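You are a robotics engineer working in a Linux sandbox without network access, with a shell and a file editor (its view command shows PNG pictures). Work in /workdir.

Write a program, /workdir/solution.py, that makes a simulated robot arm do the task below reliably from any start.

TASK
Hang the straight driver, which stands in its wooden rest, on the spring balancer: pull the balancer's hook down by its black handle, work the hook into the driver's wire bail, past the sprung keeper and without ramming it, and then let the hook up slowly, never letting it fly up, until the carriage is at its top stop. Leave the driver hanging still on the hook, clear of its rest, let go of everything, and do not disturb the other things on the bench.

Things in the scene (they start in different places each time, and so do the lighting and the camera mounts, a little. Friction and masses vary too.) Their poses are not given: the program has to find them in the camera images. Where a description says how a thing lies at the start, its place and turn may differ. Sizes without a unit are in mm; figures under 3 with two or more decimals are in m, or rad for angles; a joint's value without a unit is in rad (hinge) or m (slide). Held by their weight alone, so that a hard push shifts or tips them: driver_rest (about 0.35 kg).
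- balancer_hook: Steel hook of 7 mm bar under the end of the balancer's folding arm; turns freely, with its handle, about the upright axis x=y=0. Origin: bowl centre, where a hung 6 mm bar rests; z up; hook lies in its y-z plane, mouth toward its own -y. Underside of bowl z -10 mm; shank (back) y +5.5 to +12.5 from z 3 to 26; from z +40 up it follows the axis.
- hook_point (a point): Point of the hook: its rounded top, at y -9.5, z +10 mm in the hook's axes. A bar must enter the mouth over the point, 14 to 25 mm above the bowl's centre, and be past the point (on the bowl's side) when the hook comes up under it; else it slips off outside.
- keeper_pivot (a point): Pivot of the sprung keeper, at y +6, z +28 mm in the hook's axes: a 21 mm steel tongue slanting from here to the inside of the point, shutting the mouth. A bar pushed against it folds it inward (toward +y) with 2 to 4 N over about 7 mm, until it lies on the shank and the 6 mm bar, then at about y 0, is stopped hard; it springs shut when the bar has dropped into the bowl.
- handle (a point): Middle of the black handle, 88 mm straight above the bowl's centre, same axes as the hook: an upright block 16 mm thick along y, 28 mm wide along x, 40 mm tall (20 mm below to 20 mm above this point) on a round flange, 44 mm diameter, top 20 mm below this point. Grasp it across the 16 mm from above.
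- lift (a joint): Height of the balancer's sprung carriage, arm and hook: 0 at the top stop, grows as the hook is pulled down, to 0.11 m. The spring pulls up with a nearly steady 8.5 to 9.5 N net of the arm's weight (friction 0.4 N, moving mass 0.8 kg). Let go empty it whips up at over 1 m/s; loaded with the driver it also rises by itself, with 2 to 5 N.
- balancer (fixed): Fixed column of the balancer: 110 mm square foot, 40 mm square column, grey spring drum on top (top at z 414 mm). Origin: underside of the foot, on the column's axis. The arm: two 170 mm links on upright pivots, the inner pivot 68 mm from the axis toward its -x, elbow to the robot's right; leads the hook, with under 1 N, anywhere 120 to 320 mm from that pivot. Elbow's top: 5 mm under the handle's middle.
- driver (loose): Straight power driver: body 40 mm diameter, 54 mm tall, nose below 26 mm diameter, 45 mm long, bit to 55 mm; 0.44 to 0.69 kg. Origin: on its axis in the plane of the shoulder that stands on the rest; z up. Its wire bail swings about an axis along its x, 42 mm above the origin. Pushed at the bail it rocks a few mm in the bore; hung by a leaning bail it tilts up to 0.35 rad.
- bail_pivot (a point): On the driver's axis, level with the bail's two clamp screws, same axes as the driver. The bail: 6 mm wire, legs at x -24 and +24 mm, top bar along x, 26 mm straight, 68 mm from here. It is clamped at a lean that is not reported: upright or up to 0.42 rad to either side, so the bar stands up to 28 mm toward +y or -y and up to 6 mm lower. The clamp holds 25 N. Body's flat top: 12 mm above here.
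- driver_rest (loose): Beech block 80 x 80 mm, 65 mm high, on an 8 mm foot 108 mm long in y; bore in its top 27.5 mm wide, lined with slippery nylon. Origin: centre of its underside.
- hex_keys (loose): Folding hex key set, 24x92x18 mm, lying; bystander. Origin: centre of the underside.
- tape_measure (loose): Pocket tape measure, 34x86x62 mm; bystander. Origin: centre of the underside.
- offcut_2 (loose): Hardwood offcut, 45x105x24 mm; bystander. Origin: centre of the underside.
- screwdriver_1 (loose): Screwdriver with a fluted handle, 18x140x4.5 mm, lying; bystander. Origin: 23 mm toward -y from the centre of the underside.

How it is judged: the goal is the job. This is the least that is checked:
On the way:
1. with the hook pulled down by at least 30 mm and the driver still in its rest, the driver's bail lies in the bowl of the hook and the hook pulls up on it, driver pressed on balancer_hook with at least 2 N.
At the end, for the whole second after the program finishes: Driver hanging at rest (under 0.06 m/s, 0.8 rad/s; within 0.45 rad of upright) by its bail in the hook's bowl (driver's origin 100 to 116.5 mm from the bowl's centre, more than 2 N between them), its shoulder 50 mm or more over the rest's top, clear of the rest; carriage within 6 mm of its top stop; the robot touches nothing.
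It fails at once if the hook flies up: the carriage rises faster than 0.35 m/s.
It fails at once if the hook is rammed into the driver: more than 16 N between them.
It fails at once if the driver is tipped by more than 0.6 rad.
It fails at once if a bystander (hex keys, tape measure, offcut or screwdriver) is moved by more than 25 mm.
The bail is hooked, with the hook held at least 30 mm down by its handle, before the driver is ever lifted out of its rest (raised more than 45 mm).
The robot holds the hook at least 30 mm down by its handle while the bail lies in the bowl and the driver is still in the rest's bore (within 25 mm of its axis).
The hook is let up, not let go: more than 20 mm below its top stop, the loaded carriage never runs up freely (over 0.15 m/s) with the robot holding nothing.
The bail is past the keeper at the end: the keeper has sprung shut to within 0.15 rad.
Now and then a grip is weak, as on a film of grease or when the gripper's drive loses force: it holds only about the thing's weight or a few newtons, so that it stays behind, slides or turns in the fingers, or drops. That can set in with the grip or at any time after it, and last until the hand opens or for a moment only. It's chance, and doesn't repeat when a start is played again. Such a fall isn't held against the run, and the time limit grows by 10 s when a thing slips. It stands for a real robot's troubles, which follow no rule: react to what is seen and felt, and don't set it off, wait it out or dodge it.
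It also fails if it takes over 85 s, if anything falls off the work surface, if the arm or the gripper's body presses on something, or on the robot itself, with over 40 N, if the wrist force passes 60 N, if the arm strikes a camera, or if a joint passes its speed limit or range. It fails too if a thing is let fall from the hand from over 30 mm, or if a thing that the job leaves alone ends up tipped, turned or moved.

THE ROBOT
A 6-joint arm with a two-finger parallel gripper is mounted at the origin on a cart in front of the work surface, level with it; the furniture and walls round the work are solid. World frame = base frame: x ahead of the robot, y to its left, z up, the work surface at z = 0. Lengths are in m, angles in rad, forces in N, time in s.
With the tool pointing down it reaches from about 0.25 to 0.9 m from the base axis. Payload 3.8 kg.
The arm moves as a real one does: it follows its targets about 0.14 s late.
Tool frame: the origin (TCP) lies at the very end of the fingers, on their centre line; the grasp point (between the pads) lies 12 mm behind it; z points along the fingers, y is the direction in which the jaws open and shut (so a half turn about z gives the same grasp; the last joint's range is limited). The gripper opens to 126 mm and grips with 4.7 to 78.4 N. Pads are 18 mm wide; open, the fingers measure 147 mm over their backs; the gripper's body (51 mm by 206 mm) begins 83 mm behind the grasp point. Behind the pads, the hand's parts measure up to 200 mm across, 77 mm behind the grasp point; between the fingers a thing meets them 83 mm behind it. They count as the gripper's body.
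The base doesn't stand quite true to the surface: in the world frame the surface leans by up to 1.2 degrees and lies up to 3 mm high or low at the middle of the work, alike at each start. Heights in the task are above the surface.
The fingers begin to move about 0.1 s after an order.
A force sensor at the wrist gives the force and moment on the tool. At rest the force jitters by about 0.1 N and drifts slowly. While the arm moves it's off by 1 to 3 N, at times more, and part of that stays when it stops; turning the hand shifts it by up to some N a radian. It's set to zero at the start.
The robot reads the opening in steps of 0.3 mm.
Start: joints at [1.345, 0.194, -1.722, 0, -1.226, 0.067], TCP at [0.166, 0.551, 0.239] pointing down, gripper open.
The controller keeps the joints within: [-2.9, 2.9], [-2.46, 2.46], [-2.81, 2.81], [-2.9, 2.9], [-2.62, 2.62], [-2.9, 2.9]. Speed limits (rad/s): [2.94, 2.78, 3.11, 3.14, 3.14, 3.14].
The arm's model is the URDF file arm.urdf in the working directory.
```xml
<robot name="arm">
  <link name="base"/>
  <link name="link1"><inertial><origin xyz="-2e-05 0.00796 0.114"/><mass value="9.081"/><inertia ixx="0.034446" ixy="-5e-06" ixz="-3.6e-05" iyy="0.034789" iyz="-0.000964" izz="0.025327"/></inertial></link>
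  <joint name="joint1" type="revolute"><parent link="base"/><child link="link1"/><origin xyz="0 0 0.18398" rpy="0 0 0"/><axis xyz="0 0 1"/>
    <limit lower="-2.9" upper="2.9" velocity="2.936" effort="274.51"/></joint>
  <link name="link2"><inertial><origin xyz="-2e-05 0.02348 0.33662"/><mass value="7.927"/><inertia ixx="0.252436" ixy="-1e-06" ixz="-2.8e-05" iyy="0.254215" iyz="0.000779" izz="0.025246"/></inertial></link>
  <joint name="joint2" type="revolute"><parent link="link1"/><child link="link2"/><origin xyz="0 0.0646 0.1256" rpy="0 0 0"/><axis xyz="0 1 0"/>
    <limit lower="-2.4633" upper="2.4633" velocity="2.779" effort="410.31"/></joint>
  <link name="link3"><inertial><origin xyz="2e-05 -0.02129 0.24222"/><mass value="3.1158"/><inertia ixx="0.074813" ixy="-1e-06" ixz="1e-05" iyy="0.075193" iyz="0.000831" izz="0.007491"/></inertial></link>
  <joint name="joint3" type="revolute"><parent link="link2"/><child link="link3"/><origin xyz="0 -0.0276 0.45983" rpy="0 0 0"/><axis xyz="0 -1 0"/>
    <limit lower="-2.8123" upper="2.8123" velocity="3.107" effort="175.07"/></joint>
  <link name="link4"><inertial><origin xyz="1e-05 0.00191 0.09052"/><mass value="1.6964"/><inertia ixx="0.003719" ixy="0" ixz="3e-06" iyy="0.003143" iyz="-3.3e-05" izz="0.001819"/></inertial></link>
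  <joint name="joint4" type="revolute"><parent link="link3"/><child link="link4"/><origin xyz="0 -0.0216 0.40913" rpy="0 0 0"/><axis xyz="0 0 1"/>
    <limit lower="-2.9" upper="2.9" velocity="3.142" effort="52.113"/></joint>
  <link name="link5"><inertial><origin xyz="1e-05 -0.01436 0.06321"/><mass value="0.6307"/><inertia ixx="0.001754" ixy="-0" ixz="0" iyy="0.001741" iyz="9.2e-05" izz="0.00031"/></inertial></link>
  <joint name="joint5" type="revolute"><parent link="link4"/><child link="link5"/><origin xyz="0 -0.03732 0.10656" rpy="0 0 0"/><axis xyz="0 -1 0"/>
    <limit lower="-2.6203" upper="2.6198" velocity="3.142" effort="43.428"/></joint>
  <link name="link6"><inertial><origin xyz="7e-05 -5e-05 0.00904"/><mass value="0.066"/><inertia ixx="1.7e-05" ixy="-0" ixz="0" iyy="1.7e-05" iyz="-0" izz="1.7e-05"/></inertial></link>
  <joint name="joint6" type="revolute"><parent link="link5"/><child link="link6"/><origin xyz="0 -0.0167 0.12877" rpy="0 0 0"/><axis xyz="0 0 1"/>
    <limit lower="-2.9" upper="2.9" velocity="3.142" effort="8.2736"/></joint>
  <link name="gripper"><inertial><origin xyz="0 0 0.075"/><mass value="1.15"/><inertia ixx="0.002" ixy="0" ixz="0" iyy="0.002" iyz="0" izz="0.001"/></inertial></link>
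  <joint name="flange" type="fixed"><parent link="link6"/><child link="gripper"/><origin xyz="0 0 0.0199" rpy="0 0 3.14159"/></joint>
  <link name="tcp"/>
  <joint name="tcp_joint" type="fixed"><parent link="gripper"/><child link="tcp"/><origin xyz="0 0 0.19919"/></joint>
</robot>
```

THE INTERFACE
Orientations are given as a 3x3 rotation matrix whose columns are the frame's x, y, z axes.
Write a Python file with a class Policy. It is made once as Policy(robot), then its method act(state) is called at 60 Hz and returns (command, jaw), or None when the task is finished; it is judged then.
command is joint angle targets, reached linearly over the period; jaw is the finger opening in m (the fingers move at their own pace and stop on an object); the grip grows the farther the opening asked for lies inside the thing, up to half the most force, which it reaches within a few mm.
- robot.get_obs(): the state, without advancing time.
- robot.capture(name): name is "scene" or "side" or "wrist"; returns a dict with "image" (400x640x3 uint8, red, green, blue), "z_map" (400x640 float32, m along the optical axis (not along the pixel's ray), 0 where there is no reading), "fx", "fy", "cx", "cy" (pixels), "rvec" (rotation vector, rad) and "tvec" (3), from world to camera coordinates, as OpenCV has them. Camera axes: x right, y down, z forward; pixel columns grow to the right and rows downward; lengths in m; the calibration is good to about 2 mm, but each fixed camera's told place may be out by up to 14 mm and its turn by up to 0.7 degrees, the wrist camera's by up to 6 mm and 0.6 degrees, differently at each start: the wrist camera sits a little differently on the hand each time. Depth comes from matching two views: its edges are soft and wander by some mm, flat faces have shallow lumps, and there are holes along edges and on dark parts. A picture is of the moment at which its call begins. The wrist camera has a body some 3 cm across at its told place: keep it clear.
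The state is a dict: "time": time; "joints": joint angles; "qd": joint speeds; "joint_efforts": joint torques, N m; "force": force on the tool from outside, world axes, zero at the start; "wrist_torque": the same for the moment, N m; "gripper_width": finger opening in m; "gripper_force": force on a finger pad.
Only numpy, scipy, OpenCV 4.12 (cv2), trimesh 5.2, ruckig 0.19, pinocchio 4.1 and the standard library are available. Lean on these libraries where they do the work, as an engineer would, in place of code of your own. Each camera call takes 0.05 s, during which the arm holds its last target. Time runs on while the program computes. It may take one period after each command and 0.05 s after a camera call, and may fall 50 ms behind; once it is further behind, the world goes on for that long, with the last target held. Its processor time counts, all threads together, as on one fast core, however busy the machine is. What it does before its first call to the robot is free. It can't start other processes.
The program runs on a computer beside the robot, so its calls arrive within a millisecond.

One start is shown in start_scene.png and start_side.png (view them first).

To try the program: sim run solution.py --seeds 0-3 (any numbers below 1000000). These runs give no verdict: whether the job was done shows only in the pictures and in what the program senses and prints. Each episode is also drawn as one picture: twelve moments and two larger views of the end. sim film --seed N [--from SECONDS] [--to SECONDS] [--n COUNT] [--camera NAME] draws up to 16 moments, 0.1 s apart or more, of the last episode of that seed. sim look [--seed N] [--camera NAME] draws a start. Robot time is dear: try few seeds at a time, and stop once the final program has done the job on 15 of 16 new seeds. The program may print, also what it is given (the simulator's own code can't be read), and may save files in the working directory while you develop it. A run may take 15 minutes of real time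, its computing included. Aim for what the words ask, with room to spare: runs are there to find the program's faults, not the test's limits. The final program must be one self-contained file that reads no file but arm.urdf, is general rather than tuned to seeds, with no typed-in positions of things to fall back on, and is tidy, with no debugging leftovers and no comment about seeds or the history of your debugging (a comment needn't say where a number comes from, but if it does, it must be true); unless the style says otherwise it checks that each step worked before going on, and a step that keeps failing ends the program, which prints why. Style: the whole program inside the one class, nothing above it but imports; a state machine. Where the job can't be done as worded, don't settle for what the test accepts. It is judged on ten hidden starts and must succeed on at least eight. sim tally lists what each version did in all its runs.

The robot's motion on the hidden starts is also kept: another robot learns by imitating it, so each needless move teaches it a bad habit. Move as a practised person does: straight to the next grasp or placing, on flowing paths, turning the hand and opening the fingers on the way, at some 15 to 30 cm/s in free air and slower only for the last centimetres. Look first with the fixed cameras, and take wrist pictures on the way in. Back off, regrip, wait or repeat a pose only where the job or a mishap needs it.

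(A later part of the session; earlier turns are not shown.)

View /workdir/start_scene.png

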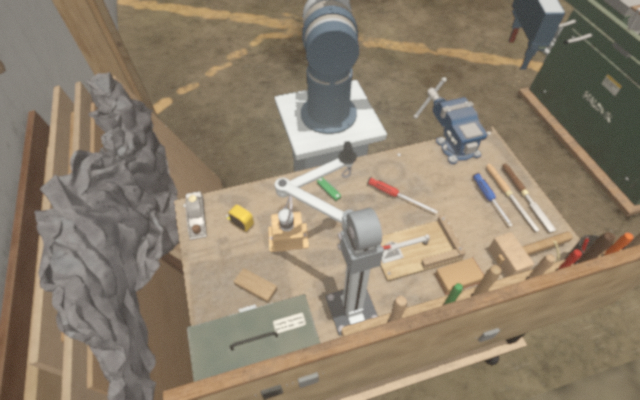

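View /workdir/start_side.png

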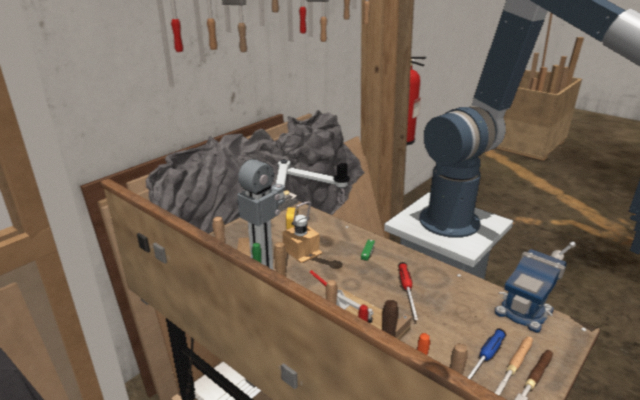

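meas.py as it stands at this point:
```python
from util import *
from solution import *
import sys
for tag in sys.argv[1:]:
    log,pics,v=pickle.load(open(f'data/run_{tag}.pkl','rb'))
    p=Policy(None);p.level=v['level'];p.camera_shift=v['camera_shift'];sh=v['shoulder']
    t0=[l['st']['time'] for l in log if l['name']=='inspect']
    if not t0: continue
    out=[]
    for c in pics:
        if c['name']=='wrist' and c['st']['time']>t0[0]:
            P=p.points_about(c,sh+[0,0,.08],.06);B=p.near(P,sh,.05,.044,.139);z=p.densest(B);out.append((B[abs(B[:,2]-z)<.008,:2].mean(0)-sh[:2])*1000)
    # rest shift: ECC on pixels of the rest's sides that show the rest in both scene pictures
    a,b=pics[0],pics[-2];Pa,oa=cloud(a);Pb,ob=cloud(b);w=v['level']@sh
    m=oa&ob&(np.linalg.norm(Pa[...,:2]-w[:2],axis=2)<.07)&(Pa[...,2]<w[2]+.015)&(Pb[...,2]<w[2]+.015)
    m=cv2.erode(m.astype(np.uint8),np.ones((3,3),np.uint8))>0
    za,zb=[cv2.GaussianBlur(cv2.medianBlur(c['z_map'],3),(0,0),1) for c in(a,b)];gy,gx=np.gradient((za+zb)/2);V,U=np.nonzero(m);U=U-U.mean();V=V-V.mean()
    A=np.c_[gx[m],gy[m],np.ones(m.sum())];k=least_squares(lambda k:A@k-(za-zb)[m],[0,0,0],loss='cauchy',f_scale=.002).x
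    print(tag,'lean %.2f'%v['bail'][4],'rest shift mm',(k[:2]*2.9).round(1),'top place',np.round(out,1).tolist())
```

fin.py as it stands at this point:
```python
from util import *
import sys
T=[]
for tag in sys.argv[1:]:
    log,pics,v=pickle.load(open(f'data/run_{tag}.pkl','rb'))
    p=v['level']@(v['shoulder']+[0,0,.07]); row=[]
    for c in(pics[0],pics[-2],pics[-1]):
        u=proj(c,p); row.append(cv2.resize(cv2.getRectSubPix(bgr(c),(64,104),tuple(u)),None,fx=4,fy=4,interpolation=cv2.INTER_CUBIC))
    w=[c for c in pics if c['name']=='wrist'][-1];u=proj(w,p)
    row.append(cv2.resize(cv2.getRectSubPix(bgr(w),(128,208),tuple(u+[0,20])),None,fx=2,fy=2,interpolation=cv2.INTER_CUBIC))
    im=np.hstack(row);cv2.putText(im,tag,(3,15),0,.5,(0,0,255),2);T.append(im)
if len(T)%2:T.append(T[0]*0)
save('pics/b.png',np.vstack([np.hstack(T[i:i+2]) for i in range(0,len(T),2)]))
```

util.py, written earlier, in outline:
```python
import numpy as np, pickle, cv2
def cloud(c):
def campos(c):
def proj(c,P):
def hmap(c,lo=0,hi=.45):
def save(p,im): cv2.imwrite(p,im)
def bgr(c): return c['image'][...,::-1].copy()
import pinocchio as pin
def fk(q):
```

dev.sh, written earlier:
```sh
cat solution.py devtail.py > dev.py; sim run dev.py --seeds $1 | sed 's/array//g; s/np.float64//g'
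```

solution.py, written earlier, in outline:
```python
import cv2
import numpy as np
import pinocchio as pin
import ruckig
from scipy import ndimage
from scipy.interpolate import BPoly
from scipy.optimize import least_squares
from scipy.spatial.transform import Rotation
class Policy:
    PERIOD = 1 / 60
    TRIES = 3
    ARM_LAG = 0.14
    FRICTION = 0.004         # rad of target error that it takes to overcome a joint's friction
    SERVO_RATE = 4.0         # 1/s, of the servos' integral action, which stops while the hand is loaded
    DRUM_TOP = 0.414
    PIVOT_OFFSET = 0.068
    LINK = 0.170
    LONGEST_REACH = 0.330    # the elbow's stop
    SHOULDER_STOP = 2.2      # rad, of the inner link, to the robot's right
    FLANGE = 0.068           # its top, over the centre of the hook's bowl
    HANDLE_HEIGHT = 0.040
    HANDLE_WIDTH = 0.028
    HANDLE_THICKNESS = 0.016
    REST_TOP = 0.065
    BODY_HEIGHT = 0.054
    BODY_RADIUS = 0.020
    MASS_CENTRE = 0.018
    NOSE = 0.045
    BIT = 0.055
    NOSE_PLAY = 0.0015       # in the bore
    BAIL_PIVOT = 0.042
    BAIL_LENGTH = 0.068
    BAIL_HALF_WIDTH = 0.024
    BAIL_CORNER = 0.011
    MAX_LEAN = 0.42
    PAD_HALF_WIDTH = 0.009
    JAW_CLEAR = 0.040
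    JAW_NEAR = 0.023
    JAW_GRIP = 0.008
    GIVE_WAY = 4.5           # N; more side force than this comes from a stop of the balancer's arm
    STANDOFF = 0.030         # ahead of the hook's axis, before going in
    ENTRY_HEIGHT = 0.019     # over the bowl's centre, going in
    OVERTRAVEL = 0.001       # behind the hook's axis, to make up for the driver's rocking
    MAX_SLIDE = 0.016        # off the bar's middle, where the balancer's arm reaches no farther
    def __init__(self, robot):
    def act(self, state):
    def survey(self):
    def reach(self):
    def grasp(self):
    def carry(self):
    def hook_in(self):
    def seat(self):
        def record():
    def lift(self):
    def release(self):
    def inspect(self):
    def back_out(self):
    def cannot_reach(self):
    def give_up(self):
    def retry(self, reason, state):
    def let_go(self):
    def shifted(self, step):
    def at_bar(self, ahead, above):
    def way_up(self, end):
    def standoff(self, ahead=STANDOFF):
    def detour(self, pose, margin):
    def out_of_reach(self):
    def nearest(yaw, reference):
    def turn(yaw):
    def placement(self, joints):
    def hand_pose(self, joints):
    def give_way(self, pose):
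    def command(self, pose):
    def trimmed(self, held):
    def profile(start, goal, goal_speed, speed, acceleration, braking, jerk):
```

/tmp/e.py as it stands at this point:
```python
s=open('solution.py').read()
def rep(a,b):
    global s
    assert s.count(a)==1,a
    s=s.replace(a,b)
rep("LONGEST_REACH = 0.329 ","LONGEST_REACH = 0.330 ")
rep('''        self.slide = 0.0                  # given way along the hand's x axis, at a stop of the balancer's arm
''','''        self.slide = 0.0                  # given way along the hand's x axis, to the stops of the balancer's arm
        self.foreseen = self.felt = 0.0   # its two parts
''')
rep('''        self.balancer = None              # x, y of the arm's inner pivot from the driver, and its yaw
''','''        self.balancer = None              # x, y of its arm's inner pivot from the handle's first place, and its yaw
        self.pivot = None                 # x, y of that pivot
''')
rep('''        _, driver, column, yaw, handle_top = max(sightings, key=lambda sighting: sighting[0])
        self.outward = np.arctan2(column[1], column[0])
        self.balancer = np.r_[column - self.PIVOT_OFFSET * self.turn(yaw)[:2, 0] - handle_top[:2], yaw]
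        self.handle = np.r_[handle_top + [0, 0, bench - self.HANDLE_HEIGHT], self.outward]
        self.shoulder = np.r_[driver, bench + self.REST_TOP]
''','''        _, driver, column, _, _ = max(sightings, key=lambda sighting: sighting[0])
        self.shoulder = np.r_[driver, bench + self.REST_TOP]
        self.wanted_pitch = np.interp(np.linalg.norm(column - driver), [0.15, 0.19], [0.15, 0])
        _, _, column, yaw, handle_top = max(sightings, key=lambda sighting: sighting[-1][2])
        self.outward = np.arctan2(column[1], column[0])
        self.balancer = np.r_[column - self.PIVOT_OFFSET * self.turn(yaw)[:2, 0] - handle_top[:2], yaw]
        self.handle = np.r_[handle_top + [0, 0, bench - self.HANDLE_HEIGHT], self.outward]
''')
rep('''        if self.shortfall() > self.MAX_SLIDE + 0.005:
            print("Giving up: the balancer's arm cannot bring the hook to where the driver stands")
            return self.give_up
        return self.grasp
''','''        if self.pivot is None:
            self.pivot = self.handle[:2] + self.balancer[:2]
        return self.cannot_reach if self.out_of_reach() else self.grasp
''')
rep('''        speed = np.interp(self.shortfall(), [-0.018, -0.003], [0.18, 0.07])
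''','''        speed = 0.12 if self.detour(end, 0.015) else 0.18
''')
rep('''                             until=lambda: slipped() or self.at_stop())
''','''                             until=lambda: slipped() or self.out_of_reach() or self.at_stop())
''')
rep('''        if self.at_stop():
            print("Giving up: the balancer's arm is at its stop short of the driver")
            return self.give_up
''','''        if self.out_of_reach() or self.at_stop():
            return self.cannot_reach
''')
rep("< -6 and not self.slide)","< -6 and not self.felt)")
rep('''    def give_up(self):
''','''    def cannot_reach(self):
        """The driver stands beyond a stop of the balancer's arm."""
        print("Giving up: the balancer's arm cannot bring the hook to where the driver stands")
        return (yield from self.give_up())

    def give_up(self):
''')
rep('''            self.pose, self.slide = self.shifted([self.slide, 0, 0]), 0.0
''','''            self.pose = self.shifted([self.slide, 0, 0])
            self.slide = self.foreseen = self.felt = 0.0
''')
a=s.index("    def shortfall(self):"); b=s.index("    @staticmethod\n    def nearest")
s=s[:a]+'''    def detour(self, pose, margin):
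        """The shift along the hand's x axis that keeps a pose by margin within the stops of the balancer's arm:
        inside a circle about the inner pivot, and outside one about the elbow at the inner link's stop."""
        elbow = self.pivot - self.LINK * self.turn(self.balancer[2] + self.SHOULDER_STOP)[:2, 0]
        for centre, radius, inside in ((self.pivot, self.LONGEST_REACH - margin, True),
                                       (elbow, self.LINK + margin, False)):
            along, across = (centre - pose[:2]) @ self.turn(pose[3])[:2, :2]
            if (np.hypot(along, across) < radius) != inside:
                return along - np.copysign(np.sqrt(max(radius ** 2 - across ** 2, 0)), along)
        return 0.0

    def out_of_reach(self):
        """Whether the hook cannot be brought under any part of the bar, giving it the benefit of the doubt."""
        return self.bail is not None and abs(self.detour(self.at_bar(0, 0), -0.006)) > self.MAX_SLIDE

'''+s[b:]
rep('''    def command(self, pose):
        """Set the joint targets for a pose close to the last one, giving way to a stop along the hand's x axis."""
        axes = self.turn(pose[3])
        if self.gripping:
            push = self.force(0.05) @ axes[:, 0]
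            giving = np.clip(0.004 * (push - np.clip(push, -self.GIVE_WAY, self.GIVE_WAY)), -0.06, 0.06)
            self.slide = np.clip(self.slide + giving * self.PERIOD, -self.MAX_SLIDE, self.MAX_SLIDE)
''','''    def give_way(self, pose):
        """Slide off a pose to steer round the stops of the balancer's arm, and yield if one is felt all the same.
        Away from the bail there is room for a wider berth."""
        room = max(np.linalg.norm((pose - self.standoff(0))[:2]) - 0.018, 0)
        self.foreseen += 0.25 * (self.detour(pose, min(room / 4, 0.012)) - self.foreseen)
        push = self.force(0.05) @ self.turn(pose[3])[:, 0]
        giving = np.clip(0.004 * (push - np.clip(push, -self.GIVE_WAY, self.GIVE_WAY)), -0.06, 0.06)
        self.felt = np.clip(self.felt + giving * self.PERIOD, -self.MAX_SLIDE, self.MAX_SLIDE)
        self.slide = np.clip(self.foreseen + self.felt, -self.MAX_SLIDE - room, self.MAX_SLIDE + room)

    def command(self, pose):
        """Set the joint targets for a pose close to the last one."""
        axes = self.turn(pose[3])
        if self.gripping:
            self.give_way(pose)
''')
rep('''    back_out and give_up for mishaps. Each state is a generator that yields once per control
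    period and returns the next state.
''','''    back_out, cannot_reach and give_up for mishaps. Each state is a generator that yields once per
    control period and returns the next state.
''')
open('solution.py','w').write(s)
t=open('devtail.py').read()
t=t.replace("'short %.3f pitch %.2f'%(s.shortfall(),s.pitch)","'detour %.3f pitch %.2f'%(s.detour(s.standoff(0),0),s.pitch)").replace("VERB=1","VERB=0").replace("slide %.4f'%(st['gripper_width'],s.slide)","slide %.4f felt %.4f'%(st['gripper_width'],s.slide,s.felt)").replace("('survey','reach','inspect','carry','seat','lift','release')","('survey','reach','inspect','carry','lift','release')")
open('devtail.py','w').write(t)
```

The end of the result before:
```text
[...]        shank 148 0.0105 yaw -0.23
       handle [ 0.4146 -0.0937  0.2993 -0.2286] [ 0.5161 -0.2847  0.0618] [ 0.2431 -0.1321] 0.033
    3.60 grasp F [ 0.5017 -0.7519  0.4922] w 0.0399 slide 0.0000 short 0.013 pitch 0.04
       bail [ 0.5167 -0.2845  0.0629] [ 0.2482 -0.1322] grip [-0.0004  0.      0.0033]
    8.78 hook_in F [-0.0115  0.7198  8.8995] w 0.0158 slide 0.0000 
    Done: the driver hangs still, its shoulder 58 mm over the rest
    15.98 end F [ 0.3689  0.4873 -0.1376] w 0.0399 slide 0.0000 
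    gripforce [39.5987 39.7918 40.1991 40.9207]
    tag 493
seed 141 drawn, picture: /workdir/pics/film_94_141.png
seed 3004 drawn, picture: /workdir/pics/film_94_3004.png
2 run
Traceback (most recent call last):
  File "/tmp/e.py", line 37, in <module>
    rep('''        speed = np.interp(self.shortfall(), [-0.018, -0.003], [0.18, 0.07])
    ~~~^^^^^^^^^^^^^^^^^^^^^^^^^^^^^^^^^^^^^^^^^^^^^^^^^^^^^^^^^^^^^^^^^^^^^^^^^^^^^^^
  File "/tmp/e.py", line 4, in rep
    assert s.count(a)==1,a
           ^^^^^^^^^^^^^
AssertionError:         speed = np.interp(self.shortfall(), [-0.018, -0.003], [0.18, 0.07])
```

```bash
cd /workdir && sed -i 's/\[-0.018, -0.003\], \[0.18, 0.07\])/[-0.018, -0.003, 0.010], [0.18, 0.07, 0.05])/' /tmp/e.py && python /tmp/e.py && awk 'length>120' solution.py && ! grep -n shortfall solution.py && bash dev.sh 3004,141
```

```text
seed 3004: ran (14.68 s)
  peaks (forces smoothed over 0.04 s; joint_speed as a share of its limit): {'wrist_N': 10.33, 'joint_speed': 0.38}
  printed:
       shank 181 0.011 yaw -0.10
    3.68 grasp F [-0.1454  0.3139  0.159 ] w 0.0399 slide 0.0000 felt 0.0000 detour -0.031 pitch 0.00
       bail [ 0.5644 -0.3945  0.0621] [0.4339 0.3041] grip [-0.0015  0.      0.0005]
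    7.27 hook_in F [-0.8369  0.5799  8.8819] w 0.0158 slide -0.0134 felt 0.0000 
    8.40 seat F [-1.0008  1.383   9.26  ] w 0.0158 slide -0.0149 felt 0.0000 
    Done: the driver hangs still, its shoulder 59 mm over the rest
    13.23 end F [-0.0856  0.131   0.1585] w 0.0399 slide 0.0000 felt 0.0000 
    gripforce [38.9869 38.9956 39.2511 40.3629]
    tag 779
seed 141: ran (14.53 s)
  peaks (forces smoothed over 0.04 s; joint_speed as a share of its limit): {'wrist_N': 14.11, 'joint_speed': 0.31}
  printed:
       shank 148 0.0105 yaw -0.23
    3.60 grasp F [ 0.5017 -0.7519  0.4922] w 0.0399 slide 0.0000 felt 0.0000 detour -0.013 pitch 0.04
       bail [ 0.5168 -0.284   0.0629] [ 0.2426 -0.1423] grip [-0.0005  0.      0.0033]
    6.47 hook_in F [ 0.1096 -0.2621  9.4935] w 0.0158 slide -0.0028 felt 0.0000 
    7.48 seat F [-7.6139  2.8715  9.0553] w 0.0158 slide -0.0160 felt -0.0045 
    Done: the driver hangs still, its shoulder 58 mm over the rest
    13.08 end F [ 0.6634  0.7076 -0.077 ] w 0.0399 slide 0.0000 felt 0.0000 
    gripforce [39.6418 39.7922 40.118  40.5325]
    tag 493
seed 141 drawn, picture: /workdir/pics/film_96_141.png
seed 3004 drawn, picture: /workdir/pics/film_96_3004.png
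2 run
```

```bash
cd /workdir && python meas.py 779 493; python fin.py 779 493; cp pics/b.png pics/c.png; python plot.py 779 493
```

View /workdir/pics/a.png

View /workdir/pics/c.png

```text
779 lean 0.30 rest shift mm [ 0.2 -7.2] top place [[-2.8, -20.5], [-1.1, -18.8], [-2.6, -19.6], [-3.5, -21.2], [-3.2, -20.8]]
493 lean -0.14 rest shift mm [-2.5 -2.7] top place [[-15.8, 12.7], [-13.6, 12.3], [-15.0, 12.0], [-17.4, 12.7], [-16.5, 12.5], [-14.0, 12.2], [-14.4, 11.9], [-16.7, 12.6], [-17.1, 12.6], [-14.6, 12.5], [-14.2, 12.1], [-16.1, 12.3]]
```

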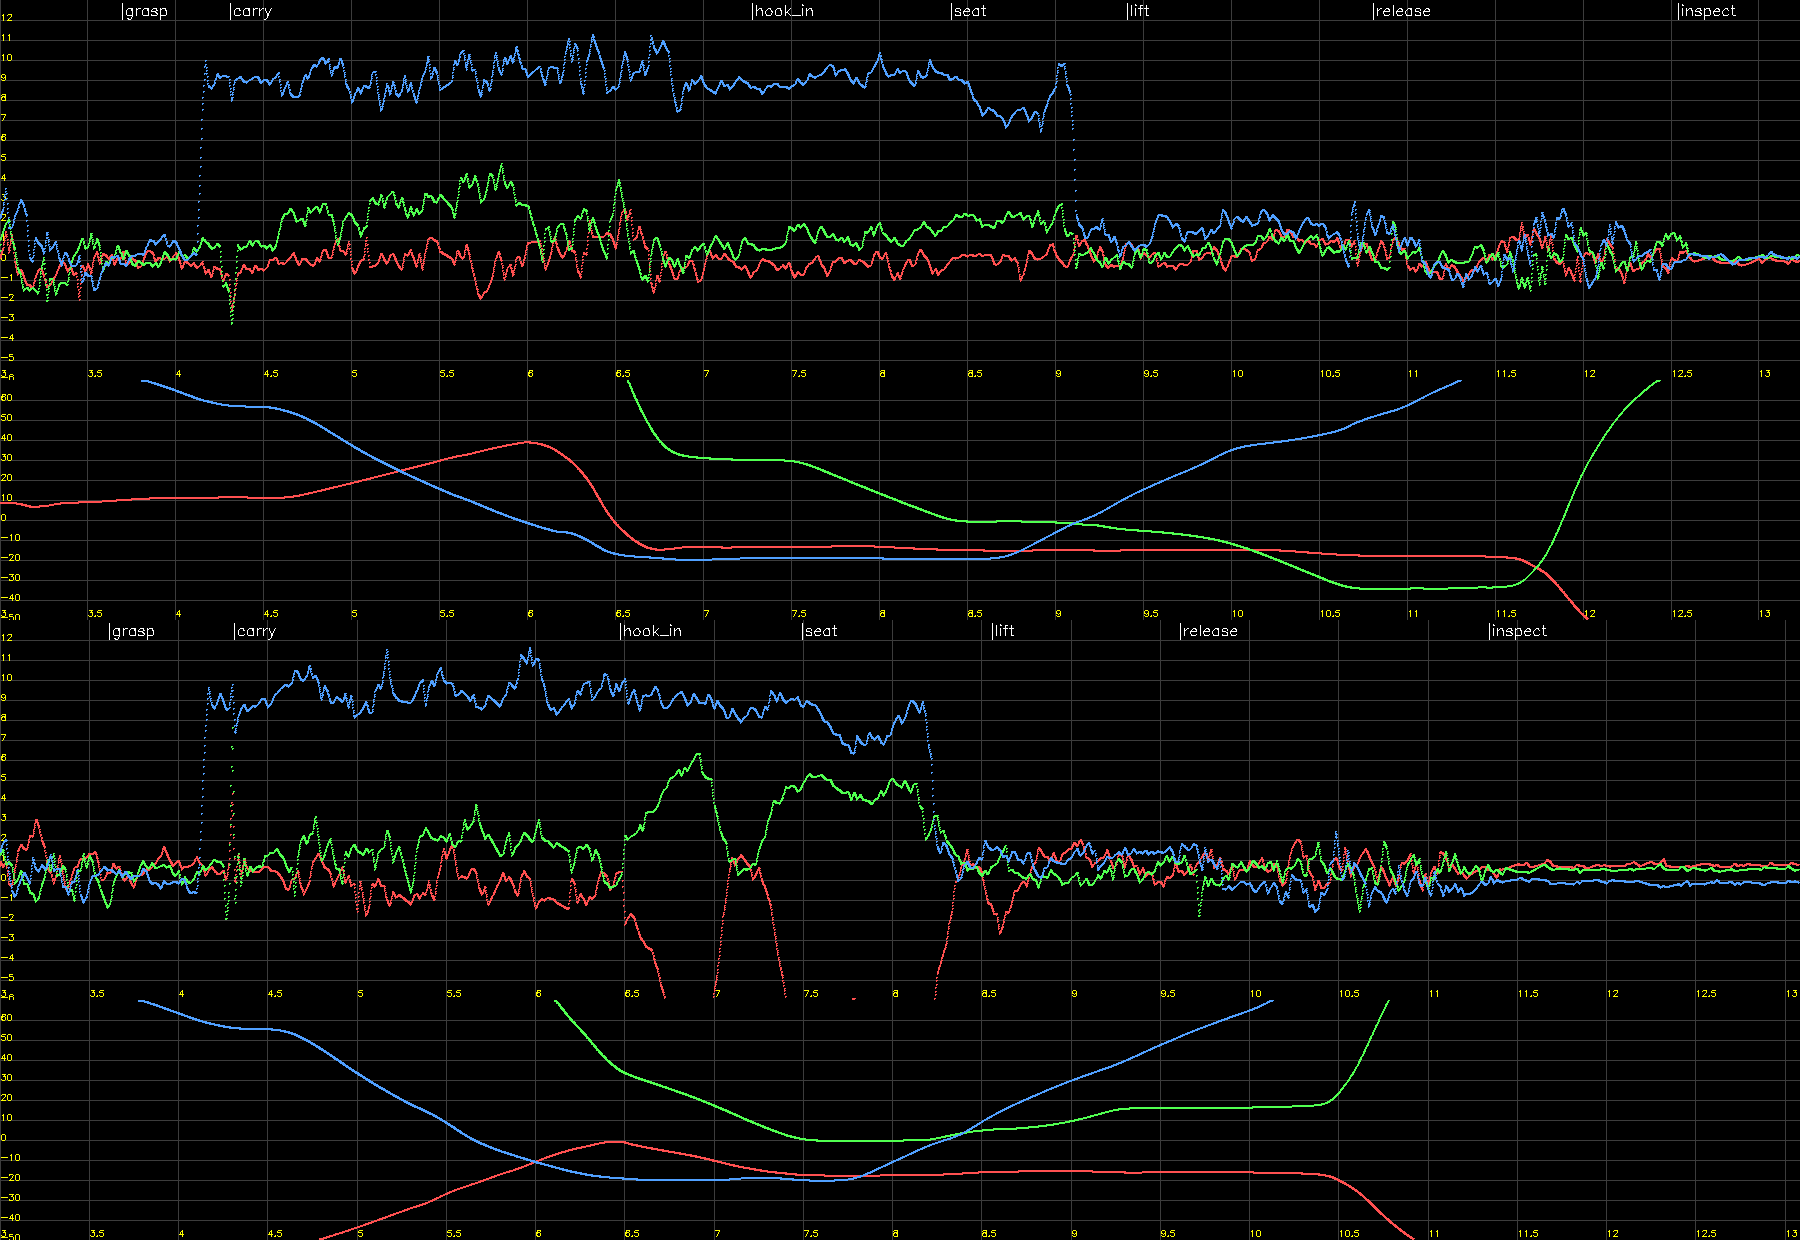

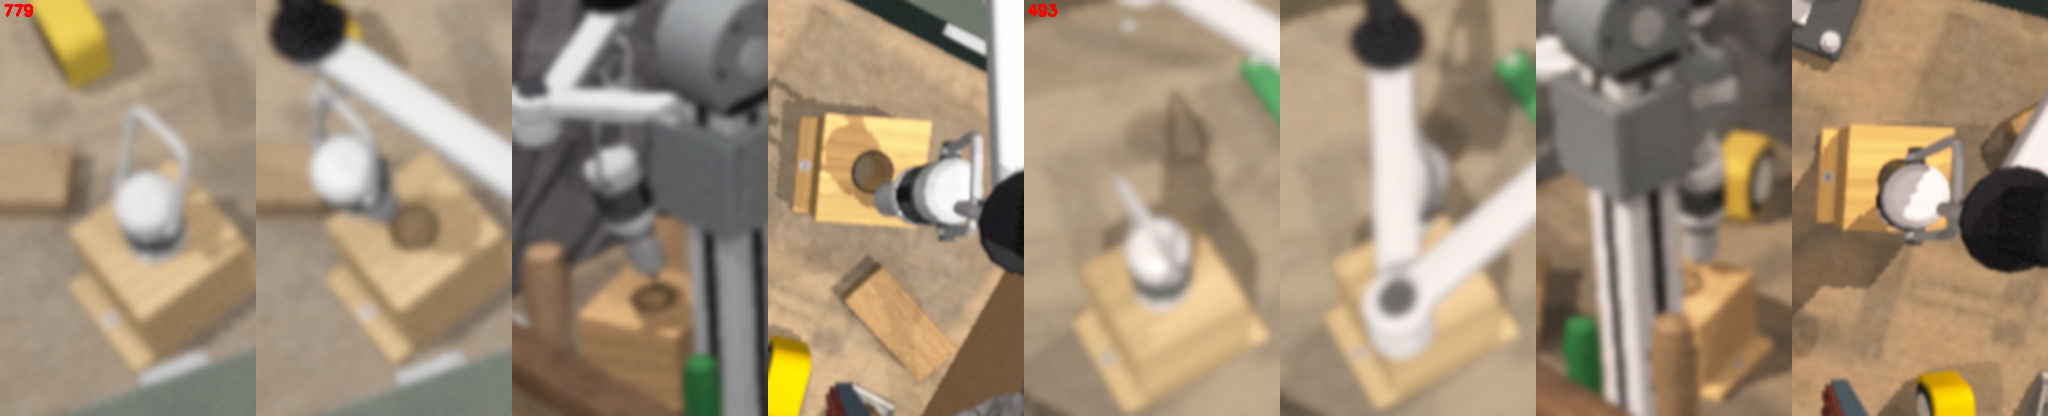

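```bash
cd /workdir && md5sum solution.py && sim run solution.py --seeds 4000-4003 | grep -v drawn && sim run solution.py --seeds 4004-4007
```

```text
180bd6a5d24bce8dda0dec29242384c9  solution.py
seed 4000: ran (13.68 s)
  peaks (forces smoothed over 0.04 s; joint_speed as a share of its limit): {'wrist_N': 9.71, 'joint_speed': 0.33}
  printed:
    Done: the driver hangs still, its shoulder 60 mm over the rest
seed 4001: ran (12.52 s)
  peaks (forces smoothed over 0.04 s; joint_speed as a share of its limit): {'wrist_N': 9.81, 'joint_speed': 0.5}
  printed:
    Done: the driver hangs still, its shoulder 59 mm over the rest
seed 4002: ran (12.72 s)
  peaks (forces smoothed over 0.04 s; joint_speed as a share of its limit): {'wrist_N': 11.52, 'joint_speed': 0.26}
  printed:
    Done: the driver hangs still, its shoulder 59 mm over the rest
seed 4003: ran (11.97 s)
  peaks (forces smoothed over 0.04 s; joint_speed as a share of its limit): {'wrist_N': 10.51, 'joint_speed': 0.38}
  printed:
    Done: the driver hangs still, its shoulder 59 mm over the rest
4 run
seed 4004: ran (9.45 s)
  peaks (forces smoothed over 0.04 s; joint_speed as a share of its limit): {'wrist_N': 9.46, 'joint_speed': 0.29}
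  printed:
    Giving up: the balancer's arm cannot bring the hook to where the driver stands
seed 4005: ran (12.15 s)
  peaks (forces smoothed over 0.04 s; joint_speed as a share of its limit): {'wrist_N': 10.38, 'joint_speed': 0.29}
  printed:
    Done: the driver hangs still, its shoulder 59 mm over the rest
seed 4006: ran (12.45 s)
  peaks (forces smoothed over 0.04 s; joint_speed as a share of its limit): {'wrist_N': 10.15, 'joint_speed': 0.27}
  printed:
    Done: the driver hangs still, its shoulder 60 mm over the rest
seed 4007: ran (12.53 s)
  peaks (forces smoothed over 0.04 s; joint_speed as a share of its limit): {'wrist_N': 9.75, 'joint_speed': 0.26}
  printed:
    Done: the driver hangs still, its shoulder 59 mm over the rest
seed 4004 drawn, picture: /workdir/pics/film_104_4004.png
seed 4005 drawn, picture: /workdir/pics/film_104_4005.png
seed 4006 drawn, picture: /workdir/pics/film_104_4006.png
seed 4007 drawn, picture: /workdir/pics/film_104_4007.png
4 run
```

View /workdir/pics/film_104_4004.png

```bash
cd /workdir && bash dev.sh 4004
```

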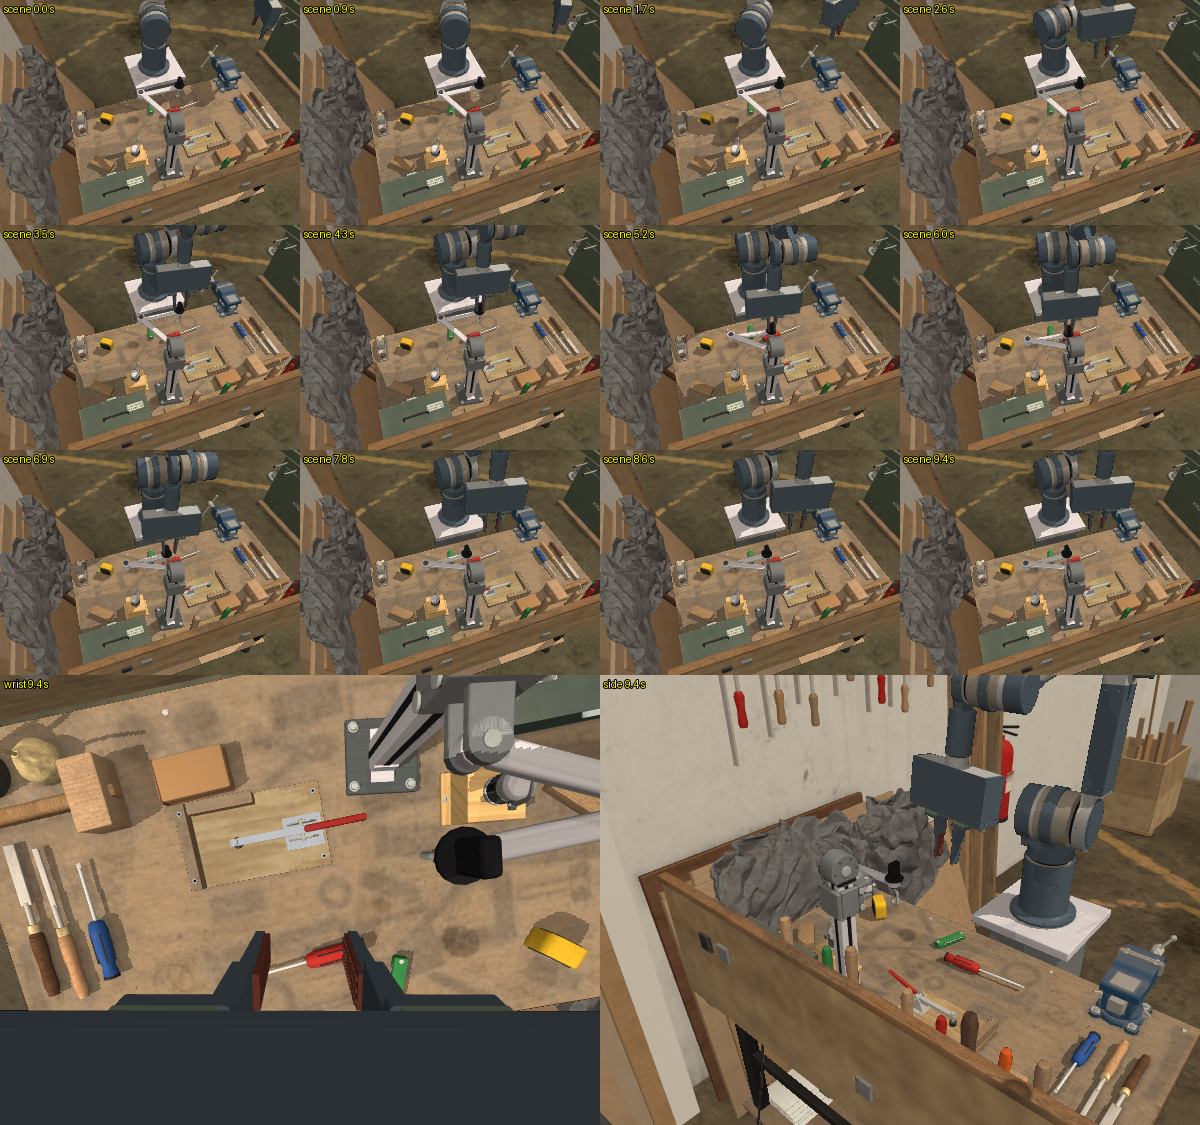

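```text
seed 4004: ran (9.58 s)
  peaks (forces smoothed over 0.04 s; joint_speed as a share of its limit): {'wrist_N': 9.45, 'joint_speed': 0.29}
  printed:
       shank 156 0.0096 yaw -0.14
    3.47 grasp F [-0.9818  0.0297 -0.3525] w 0.0399 slide 0.0000 felt 0.0000 detour -0.066 pitch 0.11
    Giving up: the balancer's arm cannot bring the hook to where the driver stands
    5.32 cannot_reach F [0.2922 2.0508 9.1016] w 0.0158 slide 0.0000 felt 0.0000 
    8.18 end F [ 0.1303  0.9944 -0.6874] w 0.0399 slide 0.0000 felt 0.0000 
    gripforce [39.7357 39.7417 39.8062 40.0347]
    tag 732
seed 4004 drawn, picture: /workdir/pics/film_105_4004.png
1 run
```

```bash
cd /workdir && python - <<'E'
from util import *
from solution import Policy
log,pics,v=pickle.load(open('data/run_732.pkl','rb'))
p=Policy(None); p.__dict__.update({k:x for k,x in v.items() if k!='bail'}); p.bail=tuple(v['bail'][3:5])
el=p.pivot-.17*p.turn(p.balancer[2]+2.2)[:2,0]; b=p.at_bar(0,0)
print('shoulder',p.shoulder,'bail',p.bail,'pivot',p.pivot,'yaw',p.balancer[2],'d_piv',np.linalg.norm(p.shoulder[:2]-p.pivot),'short',.17-np.linalg.norm(b[:2]-el),'detour',p.detour(b,0))
E
```

```text
shoulder [ 0.5915 -0.2846  0.064 ] bail (np.float64(-0.20990021822130522), np.float64(0.23500719506096457)) pivot [ 0.6116 -0.1436] yaw -0.1272730437471872 d_piv 0.14240663493656813 short 0.0688710808917418 detour -0.06888341463031
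```

```bash
cd /workdir && md5sum solution.py && sim run solution.py --seeds 4008-4011 && sim run solution.py --seeds 4012-4015
```

```text
180bd6a5d24bce8dda0dec29242384c9  solution.py
seed 4008: ran (12.0 s)
  peaks (forces smoothed over 0.04 s; joint_speed as a share of its limit): {'wrist_N': 10.19, 'joint_speed': 0.35}
  printed:
    Done: the driver hangs still, its shoulder 59 mm over the rest
seed 4009: ran (12.72 s)
  peaks (forces smoothed over 0.04 s; joint_speed as a share of its limit): {'wrist_N': 9.96, 'joint_speed': 0.3}
  printed:
    Done: the driver hangs still, its shoulder 61 mm over the rest
seed 4010: ran (12.35 s)
  peaks (forces smoothed over 0.04 s; joint_speed as a share of its limit): {'wrist_N': 10.37, 'joint_speed': 0.29}
  printed:
    Done: the driver hangs still, its shoulder 60 mm over the rest
seed 4011: ran (13.52 s)
  peaks (forces smoothed over 0.04 s; joint_speed as a share of its limit): {'wrist_N': 10.02, 'joint_speed': 0.32}
  printed:
    Done: the driver hangs still, its shoulder 61 mm over the rest
seed 4008 drawn, picture: /workdir/pics/film_109_4008.png
seed 4009 drawn, picture: /workdir/pics/film_109_4009.png
seed 4010 drawn, picture: /workdir/pics/film_109_4010.png
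seed 4011 drawn, picture: /workdir/pics/film_109_4011.png
4 run
seed 4012: ran (12.55 s)
  peaks (forces smoothed over 0.04 s; joint_speed as a share of its limit): {'wrist_N': 10.02, 'joint_speed': 0.35}
  printed:
    Done: the driver hangs still, its shoulder 59 mm over the rest
seed 4013: ran (12.77 s)
  peaks (forces smoothed over 0.04 s; joint_speed as a share of its limit): {'wrist_N': 11.59, 'joint_speed': 0.34}
  printed:
    Done: the driver hangs still, its shoulder 58 mm over the rest
seed 4014: ran (12.12 s)
  peaks (forces smoothed over 0.04 s; joint_speed as a share of its limit): {'wrist_N': 9.96, 'joint_speed': 0.33}
  printed:
    Done: the driver hangs still, its shoulder 59 mm over the rest
seed 4015: ran (12.95 s)
  peaks (forces smoothed over 0.04 s; joint_speed as a share of its limit): {'wrist_N': 11.54, 'joint_speed': 0.3}
  printed:
    Done: the driver hangs still, its shoulder 59 mm over the rest
seed 4012 drawn, picture: /workdir/pics/film_113_4012.png
seed 4013 drawn, picture: /workdir/pics/film_113_4013.png
seed 4014 drawn, picture: /workdir/pics/film_113_4014.png
seed 4015 drawn, picture: /workdir/pics/film_113_4015.png
4 run
```

```bash
cd /workdir && python - <<'E'
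import cv2,glob,numpy as np,os
T=[]
for s in range(4000,4016):
    f=sorted(glob.glob(f'pics/film_*_{s}.png'),key=os.path.getmtime)[0]; im=cv2.imread(f)
    w=im[740:940,340:600]; sd=im[810:1010,780:1000]
    t=np.hstack([w,sd]); cv2.putText(t,str(s),(4,16),0,.6,(0,0,255),2); T.append(t)
cv2.imwrite('pics/a.png',np.vstack([np.hstack(T[i:i+4]) for i in range(0,16,4)]))
E
sim tally | tail -8; python -m pyflakes solution.py 2>&1 | head; grep -n "print\|#" solution.py | grep -iv "^.*# ----" | wc -l; grep -n -i "seed\|debug\|todo" solution.py; sed -n 1,24p solution.py
```

View /workdir/pics/a.png

```text
version 17, dev.py: 2 runs, on seeds 5-6; peak wrist force 10 N, highest fall 0 mm, largest shift of a thing to be left alone 0 mm
version 18, solution.py: 8 runs, on seeds 2000-2007; peak wrist force 36 N, highest fall 0 mm, largest shift of a thing to be left alone 0 mm
version 19, dev.py: 3 runs, on seeds 2000,2003-2004; peak wrist force 11 N, highest fall 0 mm, largest shift of a thing to be left alone 0 mm
version 20, dev.py: 3 runs, on seeds 2003-2004,2007; peak wrist force 38 N, highest fall 0 mm, largest shift of a thing to be left alone 0 mm
version 21, solution.py: 8 runs, on seeds 3000-3007; peak wrist force 41 N, highest fall 0 mm, largest shift of a thing to be left alone 0 mm
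version 22, dev.py: 3 runs, on seeds 141,3004; peak wrist force 42 N, highest fall 0 mm, largest shift of a thing to be left alone 0 mm
version 23, dev.py: 3 runs, on seeds 141,3004,4004; peak wrist force 14 N, highest fall 0 mm, largest shift of a thing to be left alone 0 mm
version 24, solution.py as it stands: 16 runs, on seeds 4000-4015; peak wrist force 12 N, highest fall 0 mm, largest shift of a thing to be left alone 0 mm
42
import cv2
import numpy as np
import pinocchio as pin
import ruckig
from scipy import ndimage
from scipy.interpolate import BPoly
from scipy.optimize import least_squares
from scipy.spatial.transform import Rotation


class Policy:
    """Hangs the driver on the spring balancer.

    A state machine: survey, reach, grasp, carry, hook_in, seat, lift, release, inspect, with
    back_out, cannot_reach and give_up for mishaps. Each state is a generator that yields once per
    control period and returns the next state.

    Places are in the bench frame (the world frame, turned level with the bench). A pose is
    (x, y, z, yaw) of the fingertips, pointing down, with the jaws closing across the yaw direction;
    the hook is held with its mouth to the hand's right. The fingertips bear on the handle's flange,
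    so the spring cannot pull the handle through a weak grip.
    """

    PERIOD = 1 / 60
```

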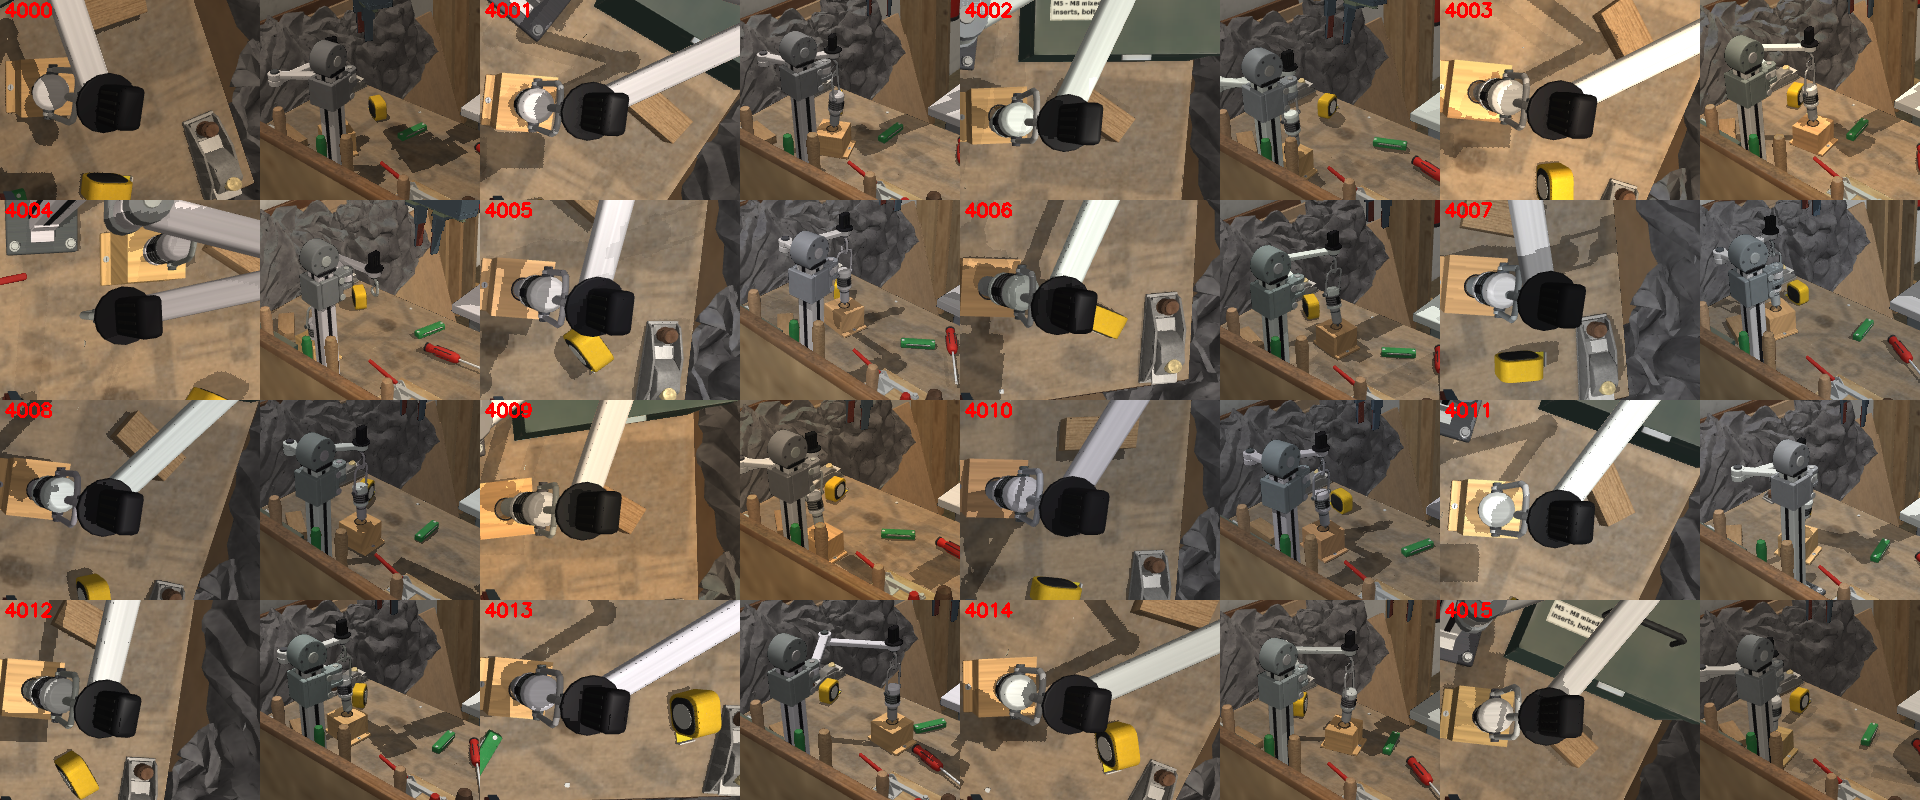

